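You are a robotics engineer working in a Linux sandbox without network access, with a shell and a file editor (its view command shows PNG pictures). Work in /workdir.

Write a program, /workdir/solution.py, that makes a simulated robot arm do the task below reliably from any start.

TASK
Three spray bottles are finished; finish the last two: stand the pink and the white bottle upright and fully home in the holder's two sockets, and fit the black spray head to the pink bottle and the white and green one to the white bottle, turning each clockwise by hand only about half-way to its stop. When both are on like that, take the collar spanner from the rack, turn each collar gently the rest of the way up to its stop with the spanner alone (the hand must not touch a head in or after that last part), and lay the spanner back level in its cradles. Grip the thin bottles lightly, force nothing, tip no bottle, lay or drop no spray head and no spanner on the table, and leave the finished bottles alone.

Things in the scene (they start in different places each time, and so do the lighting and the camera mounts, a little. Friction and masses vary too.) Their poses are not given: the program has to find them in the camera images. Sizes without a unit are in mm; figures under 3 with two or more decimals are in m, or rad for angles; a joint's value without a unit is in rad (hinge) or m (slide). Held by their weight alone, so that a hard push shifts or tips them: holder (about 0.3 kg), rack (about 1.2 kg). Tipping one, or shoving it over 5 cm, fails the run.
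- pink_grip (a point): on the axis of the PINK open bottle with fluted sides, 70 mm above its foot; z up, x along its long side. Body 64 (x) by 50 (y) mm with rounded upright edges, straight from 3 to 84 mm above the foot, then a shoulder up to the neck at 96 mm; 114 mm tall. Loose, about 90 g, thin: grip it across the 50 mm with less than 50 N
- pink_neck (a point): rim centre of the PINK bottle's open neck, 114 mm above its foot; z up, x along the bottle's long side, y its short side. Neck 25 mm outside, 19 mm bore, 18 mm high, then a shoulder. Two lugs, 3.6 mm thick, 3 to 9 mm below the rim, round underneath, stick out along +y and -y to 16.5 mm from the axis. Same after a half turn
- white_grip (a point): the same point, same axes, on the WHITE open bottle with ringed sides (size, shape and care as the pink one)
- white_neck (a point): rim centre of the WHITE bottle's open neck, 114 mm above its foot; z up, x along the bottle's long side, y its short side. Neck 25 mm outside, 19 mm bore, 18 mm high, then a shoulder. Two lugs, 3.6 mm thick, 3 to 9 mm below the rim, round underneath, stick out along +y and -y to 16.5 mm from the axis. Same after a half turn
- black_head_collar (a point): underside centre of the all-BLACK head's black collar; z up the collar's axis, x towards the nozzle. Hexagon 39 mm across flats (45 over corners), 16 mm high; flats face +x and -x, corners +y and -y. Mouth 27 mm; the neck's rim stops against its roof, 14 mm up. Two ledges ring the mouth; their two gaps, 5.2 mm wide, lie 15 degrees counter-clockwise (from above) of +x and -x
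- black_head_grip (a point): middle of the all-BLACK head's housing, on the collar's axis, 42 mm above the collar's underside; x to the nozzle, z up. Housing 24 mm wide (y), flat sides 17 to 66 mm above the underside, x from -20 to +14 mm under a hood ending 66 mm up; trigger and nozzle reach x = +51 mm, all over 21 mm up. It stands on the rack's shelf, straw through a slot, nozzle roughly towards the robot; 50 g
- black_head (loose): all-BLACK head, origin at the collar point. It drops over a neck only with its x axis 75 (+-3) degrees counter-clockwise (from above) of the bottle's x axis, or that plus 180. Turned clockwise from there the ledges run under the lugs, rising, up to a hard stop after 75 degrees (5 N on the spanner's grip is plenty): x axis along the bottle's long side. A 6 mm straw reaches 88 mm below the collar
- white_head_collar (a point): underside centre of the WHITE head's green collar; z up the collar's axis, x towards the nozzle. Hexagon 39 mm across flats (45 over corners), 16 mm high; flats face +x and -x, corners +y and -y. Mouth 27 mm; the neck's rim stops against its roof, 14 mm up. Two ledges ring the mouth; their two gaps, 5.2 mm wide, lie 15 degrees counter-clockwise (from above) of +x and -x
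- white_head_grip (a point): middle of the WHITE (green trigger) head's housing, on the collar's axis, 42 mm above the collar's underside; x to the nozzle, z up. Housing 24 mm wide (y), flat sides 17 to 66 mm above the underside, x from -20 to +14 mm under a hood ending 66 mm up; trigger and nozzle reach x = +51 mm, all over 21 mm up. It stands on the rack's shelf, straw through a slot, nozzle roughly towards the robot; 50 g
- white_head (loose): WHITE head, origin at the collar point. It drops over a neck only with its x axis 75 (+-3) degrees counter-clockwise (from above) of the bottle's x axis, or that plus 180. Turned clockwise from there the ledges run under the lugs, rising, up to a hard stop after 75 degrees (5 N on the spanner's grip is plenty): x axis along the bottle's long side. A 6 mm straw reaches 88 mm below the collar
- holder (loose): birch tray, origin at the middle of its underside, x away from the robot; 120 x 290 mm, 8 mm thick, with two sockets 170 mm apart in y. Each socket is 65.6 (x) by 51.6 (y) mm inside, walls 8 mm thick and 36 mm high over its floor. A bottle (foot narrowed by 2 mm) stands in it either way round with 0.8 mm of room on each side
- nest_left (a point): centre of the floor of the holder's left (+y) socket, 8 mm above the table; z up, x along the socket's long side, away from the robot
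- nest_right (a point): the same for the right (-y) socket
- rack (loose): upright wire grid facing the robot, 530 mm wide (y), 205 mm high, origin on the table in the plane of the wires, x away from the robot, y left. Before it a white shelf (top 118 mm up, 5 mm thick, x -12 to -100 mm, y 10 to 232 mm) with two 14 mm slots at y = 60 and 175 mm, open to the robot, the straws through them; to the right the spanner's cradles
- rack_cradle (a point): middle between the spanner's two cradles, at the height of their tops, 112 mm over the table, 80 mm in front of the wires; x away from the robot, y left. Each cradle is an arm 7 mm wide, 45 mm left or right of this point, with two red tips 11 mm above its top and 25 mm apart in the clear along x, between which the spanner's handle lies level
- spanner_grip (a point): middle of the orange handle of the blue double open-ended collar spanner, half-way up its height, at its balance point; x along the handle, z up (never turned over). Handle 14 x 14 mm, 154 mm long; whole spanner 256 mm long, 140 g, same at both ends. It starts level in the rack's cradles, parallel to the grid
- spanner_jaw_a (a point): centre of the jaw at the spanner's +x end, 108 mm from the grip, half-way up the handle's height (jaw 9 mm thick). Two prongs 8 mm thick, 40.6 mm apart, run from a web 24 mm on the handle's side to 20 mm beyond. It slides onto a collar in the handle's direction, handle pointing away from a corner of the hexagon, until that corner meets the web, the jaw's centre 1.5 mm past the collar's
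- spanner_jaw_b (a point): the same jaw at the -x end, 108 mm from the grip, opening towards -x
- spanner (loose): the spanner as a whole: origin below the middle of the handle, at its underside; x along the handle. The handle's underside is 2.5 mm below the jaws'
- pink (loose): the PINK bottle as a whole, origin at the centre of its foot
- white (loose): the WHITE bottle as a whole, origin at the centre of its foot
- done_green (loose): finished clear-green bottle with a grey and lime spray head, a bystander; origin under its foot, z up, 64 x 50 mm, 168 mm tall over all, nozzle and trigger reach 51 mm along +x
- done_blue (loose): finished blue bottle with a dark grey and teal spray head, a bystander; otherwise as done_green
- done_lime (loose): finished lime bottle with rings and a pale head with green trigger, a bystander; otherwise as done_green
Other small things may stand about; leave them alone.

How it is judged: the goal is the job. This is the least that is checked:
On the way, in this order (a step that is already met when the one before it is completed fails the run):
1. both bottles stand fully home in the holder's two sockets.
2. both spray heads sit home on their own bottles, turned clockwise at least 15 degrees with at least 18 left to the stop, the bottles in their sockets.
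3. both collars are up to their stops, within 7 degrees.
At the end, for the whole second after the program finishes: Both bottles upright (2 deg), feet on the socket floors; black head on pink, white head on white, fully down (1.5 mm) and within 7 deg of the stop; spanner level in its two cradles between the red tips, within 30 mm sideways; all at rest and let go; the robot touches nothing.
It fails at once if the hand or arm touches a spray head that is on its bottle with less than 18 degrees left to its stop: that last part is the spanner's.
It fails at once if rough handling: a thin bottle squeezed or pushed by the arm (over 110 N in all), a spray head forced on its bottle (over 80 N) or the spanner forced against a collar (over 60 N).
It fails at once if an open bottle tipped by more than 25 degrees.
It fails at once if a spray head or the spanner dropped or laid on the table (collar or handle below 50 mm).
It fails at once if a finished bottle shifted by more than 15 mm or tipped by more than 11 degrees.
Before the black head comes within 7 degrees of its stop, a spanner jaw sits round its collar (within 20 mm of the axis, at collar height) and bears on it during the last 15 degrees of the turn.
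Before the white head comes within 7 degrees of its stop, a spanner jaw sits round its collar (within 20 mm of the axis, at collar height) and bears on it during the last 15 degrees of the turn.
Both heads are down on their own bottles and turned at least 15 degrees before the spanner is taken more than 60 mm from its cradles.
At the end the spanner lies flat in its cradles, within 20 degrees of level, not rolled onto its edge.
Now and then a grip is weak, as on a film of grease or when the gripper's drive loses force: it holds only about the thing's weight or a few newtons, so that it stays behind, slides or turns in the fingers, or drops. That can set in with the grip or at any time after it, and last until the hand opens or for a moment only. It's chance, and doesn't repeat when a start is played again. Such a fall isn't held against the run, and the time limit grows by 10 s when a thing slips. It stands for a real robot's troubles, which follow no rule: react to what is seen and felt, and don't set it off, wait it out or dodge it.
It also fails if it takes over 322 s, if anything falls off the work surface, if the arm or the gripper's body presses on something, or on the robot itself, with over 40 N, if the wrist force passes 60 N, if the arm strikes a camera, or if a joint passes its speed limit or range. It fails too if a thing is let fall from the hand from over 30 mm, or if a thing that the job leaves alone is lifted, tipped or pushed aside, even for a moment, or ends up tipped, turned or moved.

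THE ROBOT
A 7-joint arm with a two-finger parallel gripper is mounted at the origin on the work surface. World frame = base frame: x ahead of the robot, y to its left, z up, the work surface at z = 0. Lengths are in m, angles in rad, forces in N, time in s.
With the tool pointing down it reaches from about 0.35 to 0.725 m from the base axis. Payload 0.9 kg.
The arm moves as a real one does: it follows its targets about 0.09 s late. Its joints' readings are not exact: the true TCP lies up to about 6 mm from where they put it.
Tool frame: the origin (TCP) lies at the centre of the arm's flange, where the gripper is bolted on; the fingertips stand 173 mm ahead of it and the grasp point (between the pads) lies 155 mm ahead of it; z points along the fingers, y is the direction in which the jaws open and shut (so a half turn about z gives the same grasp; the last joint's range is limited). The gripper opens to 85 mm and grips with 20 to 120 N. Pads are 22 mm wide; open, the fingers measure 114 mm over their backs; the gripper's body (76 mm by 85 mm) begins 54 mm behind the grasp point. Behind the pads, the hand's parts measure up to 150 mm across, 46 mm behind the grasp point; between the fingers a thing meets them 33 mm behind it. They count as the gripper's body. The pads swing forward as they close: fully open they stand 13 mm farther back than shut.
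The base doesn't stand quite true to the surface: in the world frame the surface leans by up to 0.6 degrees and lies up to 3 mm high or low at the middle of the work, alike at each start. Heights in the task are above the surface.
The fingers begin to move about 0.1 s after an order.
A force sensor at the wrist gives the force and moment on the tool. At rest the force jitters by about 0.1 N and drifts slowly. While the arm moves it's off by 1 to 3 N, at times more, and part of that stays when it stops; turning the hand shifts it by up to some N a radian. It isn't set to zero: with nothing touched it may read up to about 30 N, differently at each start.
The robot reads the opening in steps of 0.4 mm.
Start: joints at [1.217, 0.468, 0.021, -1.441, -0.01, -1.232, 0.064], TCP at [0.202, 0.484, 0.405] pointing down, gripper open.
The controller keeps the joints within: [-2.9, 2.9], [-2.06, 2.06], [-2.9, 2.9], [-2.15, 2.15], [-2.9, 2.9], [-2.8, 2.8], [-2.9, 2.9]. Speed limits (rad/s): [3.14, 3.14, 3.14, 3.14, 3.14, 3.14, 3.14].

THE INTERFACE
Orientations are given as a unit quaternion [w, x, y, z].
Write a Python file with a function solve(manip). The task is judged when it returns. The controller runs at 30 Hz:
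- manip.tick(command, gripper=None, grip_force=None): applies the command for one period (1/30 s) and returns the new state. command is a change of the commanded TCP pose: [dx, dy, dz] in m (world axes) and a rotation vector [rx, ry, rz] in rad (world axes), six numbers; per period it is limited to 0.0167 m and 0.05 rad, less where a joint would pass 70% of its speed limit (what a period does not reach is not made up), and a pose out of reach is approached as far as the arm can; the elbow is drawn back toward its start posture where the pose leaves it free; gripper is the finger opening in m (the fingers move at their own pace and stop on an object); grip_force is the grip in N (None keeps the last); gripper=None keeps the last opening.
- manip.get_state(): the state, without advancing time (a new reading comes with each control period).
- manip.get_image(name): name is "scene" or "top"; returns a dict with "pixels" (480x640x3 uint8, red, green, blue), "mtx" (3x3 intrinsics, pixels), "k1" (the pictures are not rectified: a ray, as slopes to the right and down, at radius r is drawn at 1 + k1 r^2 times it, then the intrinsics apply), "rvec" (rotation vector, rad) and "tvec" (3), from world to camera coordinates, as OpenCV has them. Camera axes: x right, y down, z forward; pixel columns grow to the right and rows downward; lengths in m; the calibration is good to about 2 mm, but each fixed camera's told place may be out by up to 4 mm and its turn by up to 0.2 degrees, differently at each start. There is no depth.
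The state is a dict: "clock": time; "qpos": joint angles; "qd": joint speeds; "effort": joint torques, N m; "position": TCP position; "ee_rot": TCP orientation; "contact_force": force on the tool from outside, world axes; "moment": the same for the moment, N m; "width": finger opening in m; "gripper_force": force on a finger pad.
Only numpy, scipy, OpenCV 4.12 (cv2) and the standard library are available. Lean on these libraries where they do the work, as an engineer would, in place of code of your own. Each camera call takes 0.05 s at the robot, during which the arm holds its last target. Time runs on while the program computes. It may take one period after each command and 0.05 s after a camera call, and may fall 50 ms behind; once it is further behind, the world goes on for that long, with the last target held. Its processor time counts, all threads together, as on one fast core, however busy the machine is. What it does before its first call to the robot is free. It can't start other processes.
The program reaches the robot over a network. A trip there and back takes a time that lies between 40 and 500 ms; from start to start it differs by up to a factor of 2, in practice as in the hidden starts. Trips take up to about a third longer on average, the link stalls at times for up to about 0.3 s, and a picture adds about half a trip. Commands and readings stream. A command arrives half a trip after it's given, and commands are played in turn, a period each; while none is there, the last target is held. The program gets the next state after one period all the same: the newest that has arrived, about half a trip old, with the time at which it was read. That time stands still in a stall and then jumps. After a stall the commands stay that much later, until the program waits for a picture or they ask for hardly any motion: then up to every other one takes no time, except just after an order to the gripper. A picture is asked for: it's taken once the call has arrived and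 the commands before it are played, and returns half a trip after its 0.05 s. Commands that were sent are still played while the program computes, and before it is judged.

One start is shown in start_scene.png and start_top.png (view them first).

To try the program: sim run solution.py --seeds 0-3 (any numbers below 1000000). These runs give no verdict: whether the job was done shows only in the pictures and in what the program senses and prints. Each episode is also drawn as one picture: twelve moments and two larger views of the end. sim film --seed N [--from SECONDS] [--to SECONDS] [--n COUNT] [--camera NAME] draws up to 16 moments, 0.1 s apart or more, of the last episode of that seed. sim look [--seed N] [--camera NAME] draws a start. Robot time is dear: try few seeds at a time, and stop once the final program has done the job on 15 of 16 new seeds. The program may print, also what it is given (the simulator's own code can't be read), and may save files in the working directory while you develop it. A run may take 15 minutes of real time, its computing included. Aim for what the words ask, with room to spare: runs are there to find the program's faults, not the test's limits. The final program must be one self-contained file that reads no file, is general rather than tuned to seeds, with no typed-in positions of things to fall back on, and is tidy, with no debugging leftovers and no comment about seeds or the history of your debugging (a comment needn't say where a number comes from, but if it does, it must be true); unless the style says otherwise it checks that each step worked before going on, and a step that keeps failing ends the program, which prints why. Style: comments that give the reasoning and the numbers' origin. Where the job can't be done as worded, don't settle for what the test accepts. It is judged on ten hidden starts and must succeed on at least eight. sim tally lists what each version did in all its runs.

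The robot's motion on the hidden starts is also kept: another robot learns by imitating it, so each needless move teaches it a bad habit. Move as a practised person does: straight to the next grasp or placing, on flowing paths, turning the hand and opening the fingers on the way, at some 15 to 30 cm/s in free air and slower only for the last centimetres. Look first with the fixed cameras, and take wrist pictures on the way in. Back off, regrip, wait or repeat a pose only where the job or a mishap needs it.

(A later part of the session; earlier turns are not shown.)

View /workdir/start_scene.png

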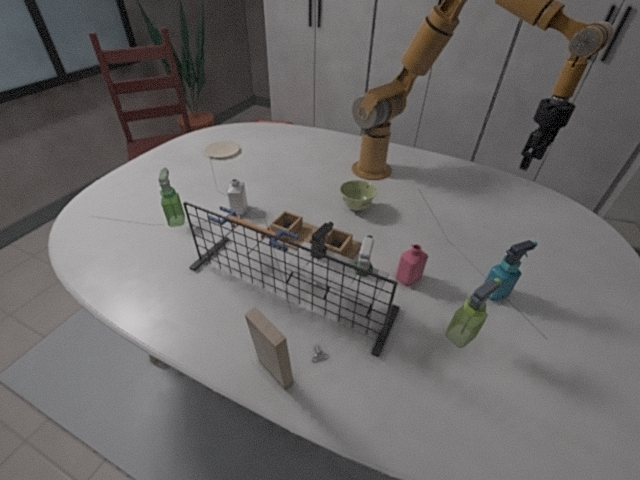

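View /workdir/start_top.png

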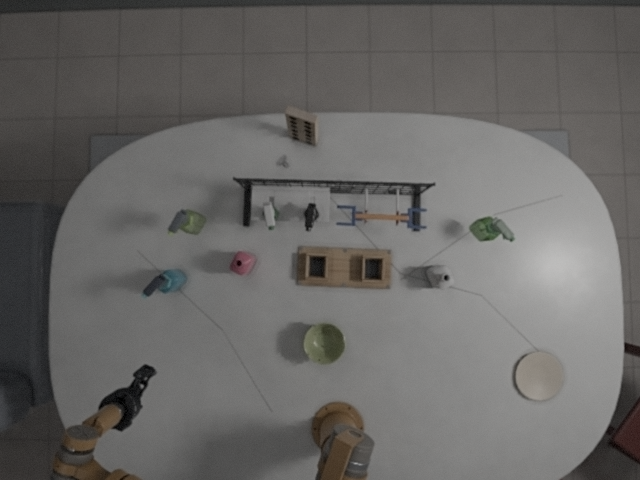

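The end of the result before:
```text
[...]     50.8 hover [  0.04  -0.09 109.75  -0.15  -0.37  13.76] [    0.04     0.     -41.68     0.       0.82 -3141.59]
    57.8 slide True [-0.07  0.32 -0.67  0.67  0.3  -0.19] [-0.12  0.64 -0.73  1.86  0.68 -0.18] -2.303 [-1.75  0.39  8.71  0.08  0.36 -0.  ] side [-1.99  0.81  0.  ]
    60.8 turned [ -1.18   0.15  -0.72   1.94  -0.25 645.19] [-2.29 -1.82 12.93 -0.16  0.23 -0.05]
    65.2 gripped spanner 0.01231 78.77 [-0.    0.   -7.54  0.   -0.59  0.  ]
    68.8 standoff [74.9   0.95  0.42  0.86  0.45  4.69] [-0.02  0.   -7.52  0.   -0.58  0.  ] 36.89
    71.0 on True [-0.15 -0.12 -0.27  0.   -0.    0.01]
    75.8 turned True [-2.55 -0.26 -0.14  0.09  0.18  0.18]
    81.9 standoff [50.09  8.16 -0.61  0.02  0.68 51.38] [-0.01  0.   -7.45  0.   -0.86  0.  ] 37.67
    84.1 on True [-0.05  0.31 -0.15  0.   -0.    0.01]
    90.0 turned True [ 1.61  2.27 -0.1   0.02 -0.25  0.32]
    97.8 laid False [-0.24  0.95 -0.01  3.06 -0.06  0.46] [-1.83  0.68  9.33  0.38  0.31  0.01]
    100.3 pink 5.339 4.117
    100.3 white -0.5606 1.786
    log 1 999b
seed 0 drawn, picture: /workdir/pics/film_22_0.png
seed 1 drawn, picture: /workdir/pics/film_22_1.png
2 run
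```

```bash
cd /workdir; python3 show.py i 2 0 200; cp pics/p.png pics/p2.png;  python3 show.py f 2 22 34; python3 show.py t 2 5
```

View /workdir/pics/p2.png

View /workdir/pics/p.png

```text
5.1 scene hand       1 q0.71 d0.5 [-0.13 -0.03] [0.01 0.01]
5.1 top   hand       1 q0.71 d0.8 [-0.19  0.14] [0.04 0.03]
5.1 top   holder     1 q0.67 d0.9 [ 0.11 -0.14 -0.03] [0.02 0.03 0.03]
7.4 scene hand       1 q0.58 d0.8 [ 0.13 -0.09] [0.01 0.02]
7.4 scene pink       0 q0.41 d2.3 [-0.06 -0.79  0.88] [0.05 0.08 0.32]
7.4 scene holder     1 q0.39 d1.2 [ 0.13 -0.06 -0.42] [0.04 0.04 0.08]
20.0 scene hand       1 q0.74 d1.2 [0.27 0.18] [0.01 0.01]
20.0 top   hand       1 q0.75 d1.6 [ 0.33 -0.4 ] [0.04 0.03]
20.0 top   holder     1 q0.42 d0.9 [-0.02 -0.05 -0.49] [0.03 0.05 0.08]
20.0 top   pink       0 q0.19 d-1.0 [0. 0.] [0.07 0.07 0.8 ]
22.4 scene hand       1 q0.57 d1.3 [-0.01 -0.21] [0.01 0.02]
22.4 scene white      0 q0.45 d1.9 [-0.47 -0.33  0.97] [0.06 0.07 0.29]
22.4 scene holder     0 q0.32 d7.9 [ 0.28 -2.1   1.33] [0.06 0.06 0.09]
37.8 scene hand       1 q0.40 d0.9 [-0.04  0.21] [0.02 0.04]
37.8 top   hand       1 q0.68 d0.9 [0.25 0.01] [0.03 0.03]
37.8 top   holder     0 q0.12 d-1.0 [0. 0.] [0.09 0.12 0.19]
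37.8 top   pink       0 q0.74 d4.9 [0.38 1.92 4.76] [0.07 0.09 0.43]
37.8 top   white      1 q0.47 d0.7 [ 0.15  0.07 -0.64] [0.05 0.05 0.39]
41.3 scene hand       1 q0.58 d1.3 [-0.17  0.11] [0.01 0.02]
41.3 scene white head 0 q0.75 d4.5 [-1.13 -0.12  6.38] [0.06 0.05 0.55]
41.3 scene white      1 q0.46 d0.7 [-0.12 -0.05  1.01] [0.04 0.04 0.44]
41.3 top   hand       1 q0.86 d2.6 [ 0.73 -0.19] [0.03 0.04]
41.3 top   white head 0 q0.00 d-1.0 [0. 0.] [  31.62   31.62 1812.19]
41.3 top   white      0 q0.00 d-1.0 [0. 0.] [  31.62   31.62 1812.19]
54.9 scene hand       1 q0.57 d0.6 [-0.09  0.07] [0.02 0.02]
54.9 top   hand       1 q0.67 d0.7 [0.16 0.08] [0.03 0.03]
54.9 top   holder     0 q0.16 d-1.0 [0. 0.] [0.07 0.07 0.11]
54.9 top   pink       1 q0.21 d2.6 [-1.15 -0.24  0.12] [0.08 0.08 0.59]
54.9 top   white      1 q0.49 d2.0 [0.76 0.1  3.93] [0.13 0.06 0.52]
54.9 top   white head 1 q0.61 d1.5 [ 0.33  0.19 -1.09] [0.04 0.04 0.24]
58.5 scene hand       1 q0.51 d1.7 [-0.25  0.04] [0.02 0.03]
58.5 scene black head 0 q0.59 d5.8 [-1.34 -0.87  5.63] [0.07 0.06 0.41]
58.5 scene pink       1 q0.45 d1.8 [ 0.36  0.11 -2.19] [0.05 0.04 0.41]
58.5 top   hand       1 q0.77 d2.1 [ 0.3  -0.47] [0.02 0.03]
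58.5 top   black head 0 q0.74 d5.9 [  2.36   0.36 -10.83] [0.12 0.07 0.55]
58.5 top   pink       0 q0.00 d-1.0 [0. 0.] [  31.62   31.62 1812.19]
73.8 scene hand       1 q0.59 d1.2 [ 0.01 -0.21] [0.02 0.03]
73.8 top   hand       0 q0.57 d-1.0 [0. 0.] [0.72 0.48]
73.8 top   holder     0 q0.29 d5.7 [-0.21 -2.37  1.98] [0.08 0.1  0.15]
73.8 top   pink       1 q0.67 d2.1 [-0.91 -0.36 -3.6 ] [0.15 0.17 0.53]
73.8 top   white      0 q0.00 d-1.0 [0. 0.] [  31.62   31.62 1812.19]
73.8 top   white head 0 q0.00 d-1.0 [0. 0.] [  31.62   31.62 1812.19]
73.8 top   black head 1 q0.55 d2.1 [-0.75 -0.37  0.09] [0.07 0.07 0.36]
77.5 scene hand       1 q0.69 d1.5 [0.06 0.23] [0.01 0.02]
77.5 scene spanner    0 q0.76 d0.8 [-0.02 -0.09 -0.36] [0.03 0.03 0.07]
77.5 scene white head 1 q0.53 d0.9 [0.17 0.1  0.2 ] [0.05 0.04 0.26]
77.5 scene white      1 q0.26 d0.4 [-0.05 -0.15 -0.22] [0.11 0.09 0.63]
77.5 scene holder     0 q0.36 d6.1 [ 2.2  -1.16  1.18] [0.08 0.08 0.15]
77.5 top   hand       0 q0.91 d-1.0 [0. 0.] [0.02 0.29]
77.5 top   spanner    0 q0.84 d1.8 [ 0.01  0.08 -3.56] [0.11 0.05 0.67]
77.5 top   white head 1 q0.62 d0.8 [-0.    0.1  -0.58] [0.04 0.04 0.22]
77.5 top   white      1 q0.42 d1.8 [ 0.64 -0.07  3.57] [0.12 0.08 0.54]
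77.5 top   holder     1 q0.37 d2.9 [-0.31 -1.01 -0.25] [0.06 0.06 0.1 ]
91.0 scene hand       1 q0.58 d0.6 [ 0.08 -0.06] [0.02 0.03]
91.0 scene spanner    0 q0.68 d1.9 [-0.2  -0.31 -0.47] [0.04 0.02 0.03]
91.0 scene black head 1 q0.76 d1.3 [-0.6   0.53 -2.74] [0.03 0.05 0.16]
91.0 scene pink       1 q0.29 d1.6 [-1.07  1.16  0.02] [0.16 0.14 0.96]
91.0 scene holder     1 q0.38 d1.9 [ 1.68 -0.68  0.98] [0.06 0.06 0.12]
91.0 top   hand       1 q0.80 d1.1 [-0.27  0.06] [0.02 0.02]
91.0 top   spanner    0 q0.50 d12.1 [-0.54 -0.4  25.4 ] [0.06 0.05 0.6 ]
91.0 top   black head 1 q0.51 d3.1 [-1.02 -0.49  1.01] [0.07 0.08 0.35]
91.0 top   pink       0 q0.44 d-1.0 [0. 0.] [0.18 0.31 1.72]
91.0 top   holder     0 q0.46 d7.1 [-2.67  1.09  0.42] [0.1  0.05 0.09]
105.1 scene hand       1 q0.57 d1.1 [-0.05 -0.16] [0.02 0.02]
105.1 scene spanner    0 q0.56 d1.5 [ 0.18 -0.21 -0.16] [0.05 0.03 0.04]
105.1 scene pink       1 q0.42 d0.9 [ 0.17  0.55 -2.92] [0.08 0.12 0.48]
105.1 scene white      1 q0.30 d2.1 [ 1.55 -1.62 -4.33] [0.07 0.11 0.5 ]
105.1 scene white head 1 q0.58 d1.5 [ 1.63 -1.06 -5.38] [0.04 0.04 0.27]
105.1 scene black head 1 q0.56 d0.6 [ 0.21  0.64 -0.19] [0.05 0.08 0.31]
105.1 top   hand       0 q0.54 d-1.0 [0. 0.] [0.4  0.29]
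105.1 top   spanner    0 q0.56 d2.4 [-0.14  0.28 -1.93] [0.06 0.03 0.2 ]
105.1 top   pink       1 q0.50 d2.1 [ 0.   -0.76 -4.78] [0.16 0.13 0.59]
105.1 top   white      0 q0.00 d-1.0 [0. 0.] [  31.62   31.62 1812.19]
105.1 top   white head 0 q0.00 d-1.0 [0. 0.] [  31.62   31.62 1812.19]
105.1 top   black head 1 q0.54 d2.6 [-0.3  -0.05 -4.38] [0.07 0.07 0.37]
109.4 scene spanner    1 q0.48 d0.7 [-0.31 -0.02 -0.16] [0.04 0.03 0.05]
109.4 scene holder     1 q0.37 d1.2 [ 0.47 -0.77 -1.74] [0.06 0.09 0.14]
109.4 scene pink       1 q0.42 d1.4 [ 0.11 -0.17 -2.94] [0.08 0.13 0.54]
109.4 scene white      1 q0.32 d2.9 [-0.01 -0.52 -6.85] [0.07 0.11 0.63]
109.4 scene white head 1 q0.55 d1.3 [-0.15 -0.14 -1.56] [0.04 0.04 0.28]
109.4 scene black head 1 q0.57 d0.6 [-0.15  0.02  0.46] [0.05 0.07 0.3 ]
109.4 top   spanner    1 q0.62 d1.4 [0.04 0.31 0.31] [0.04 0.03 0.03]
109.4 top   holder     0 q0.22 d4.7 [-0.   -2.88 -0.81] [0.11 0.17 0.28]
109.4 top   pink       0 q0.32 d-1.0 [0. 0.] [0.22 0.17 1.25]
109.4 top   white      0 q0.00 d-1.0 [0. 0.] [  31.62   31.62 1812.19]
109.4 top   white head 0 q0.00 d-1.0 [0. 0.] [  31.62   31.62 1812.19]
109.4 top   black head 1 q0.55 d1.9 [-0.08 -0.24 -2.29] [0.07 0.06 0.35]
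```

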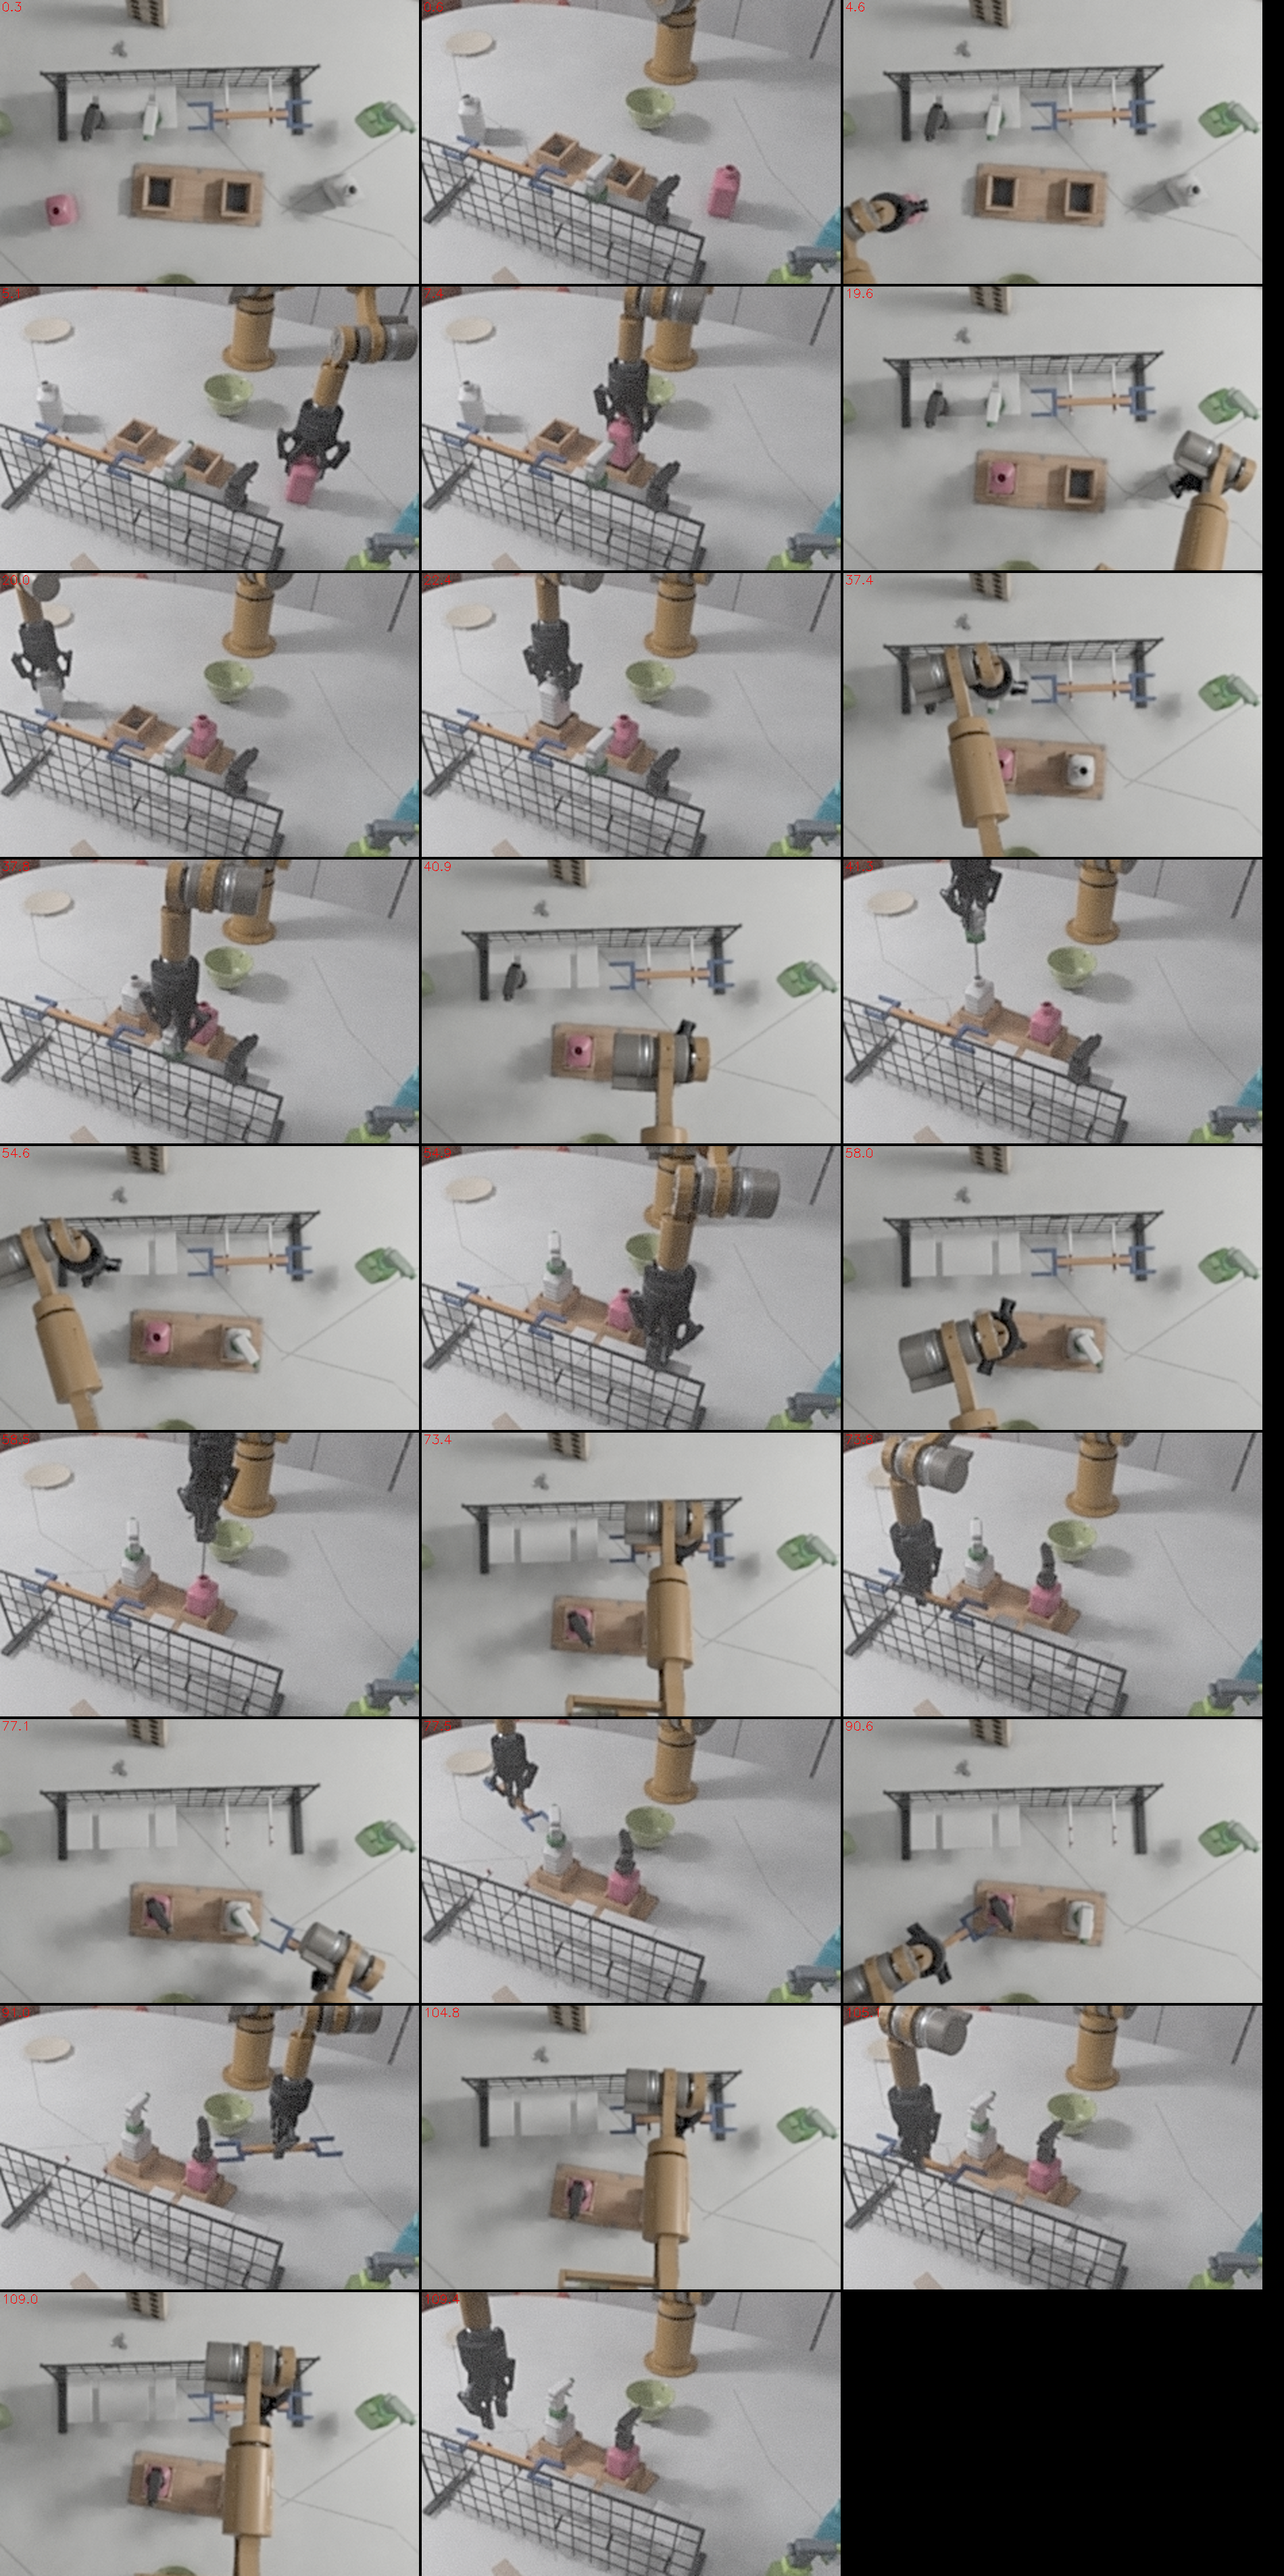

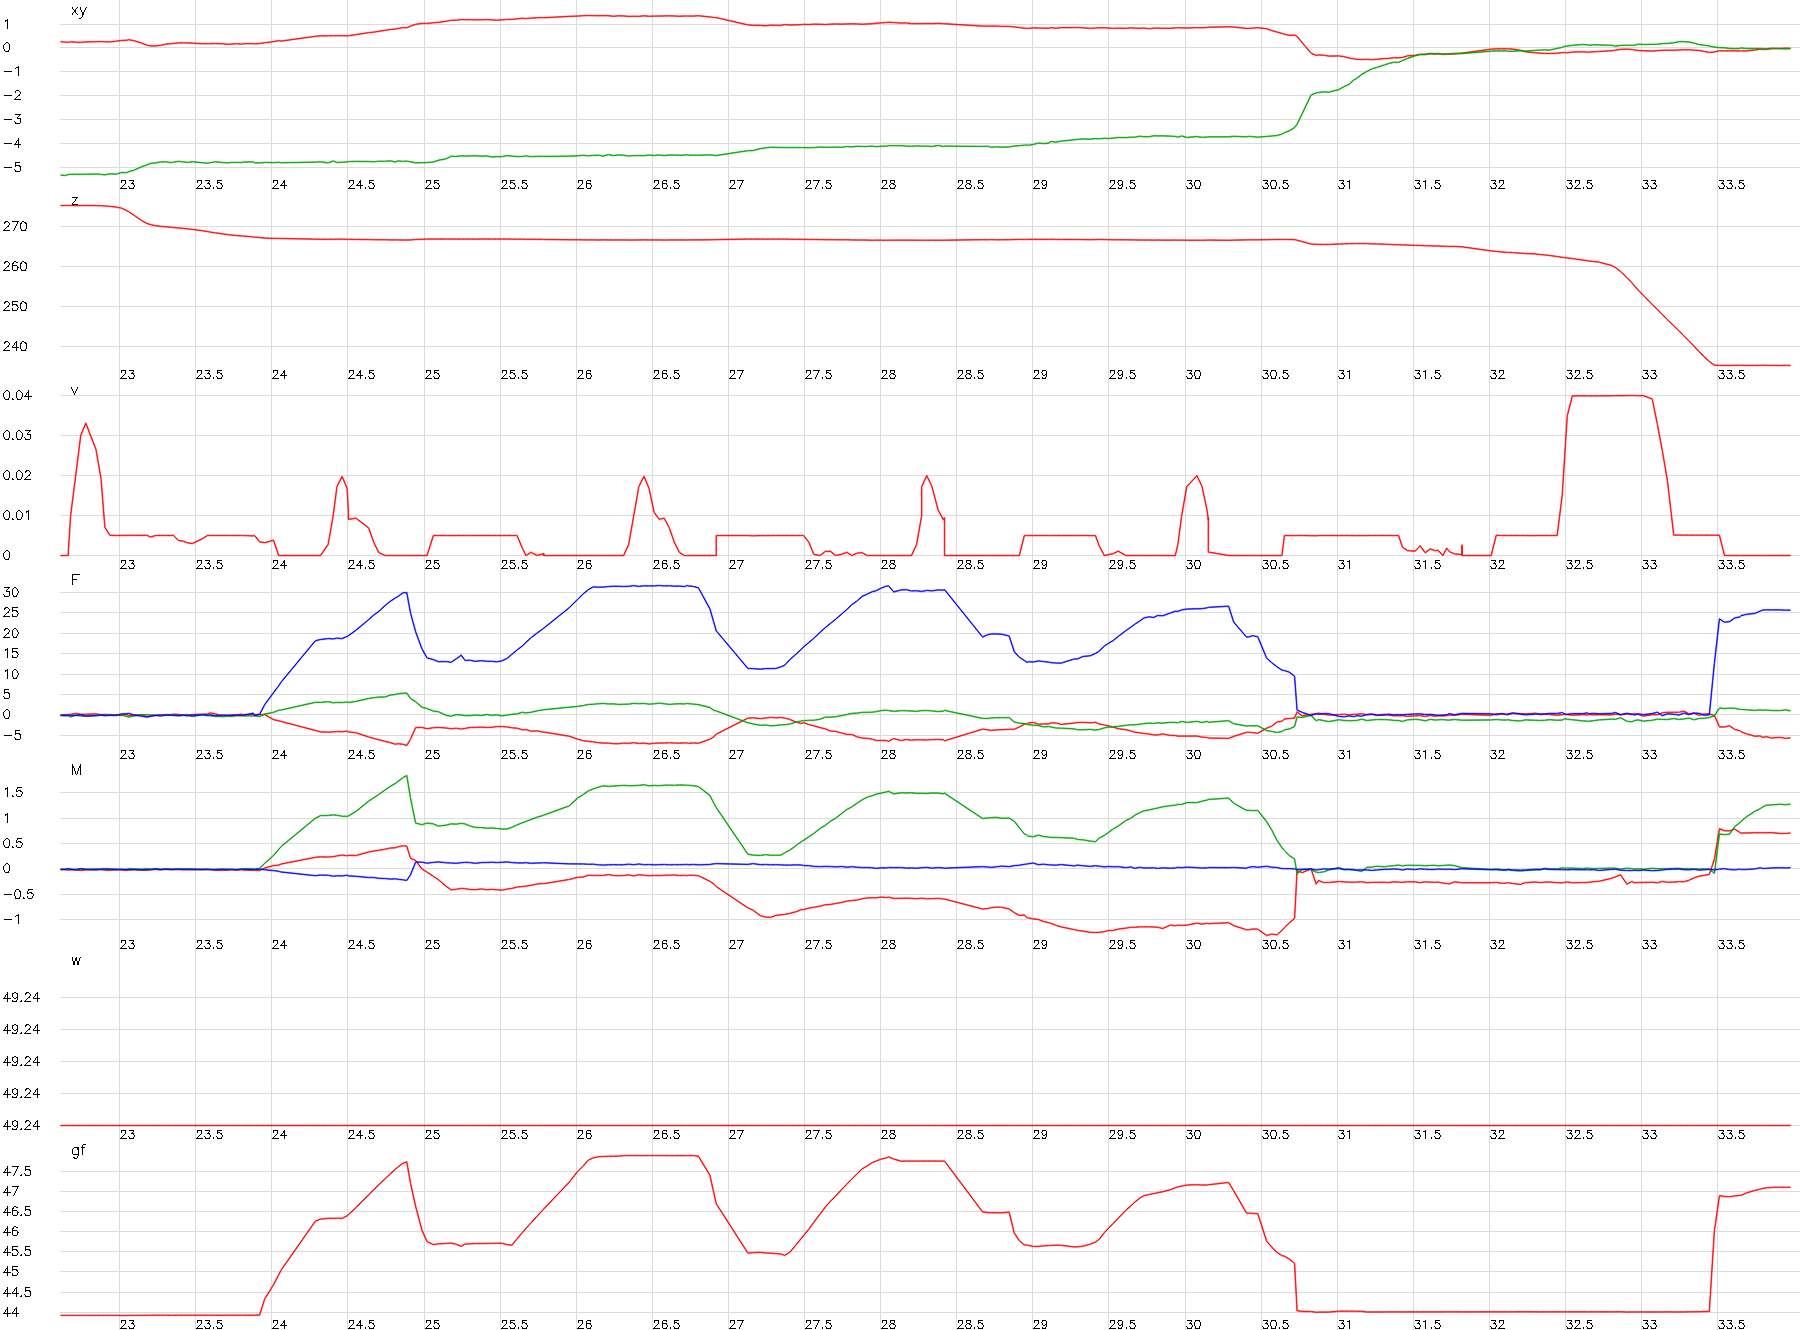

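```bash
cd /workdir; python3 show.py f 2 0 112; cp pics/p.png pics/p2.png;  python3 show.py f 1 0 112;cp pics/p.png pics/p3.png;  python3 show.py f 1 68 92
```

View /workdir/pics/p2.png

View /workdir/pics/p.png

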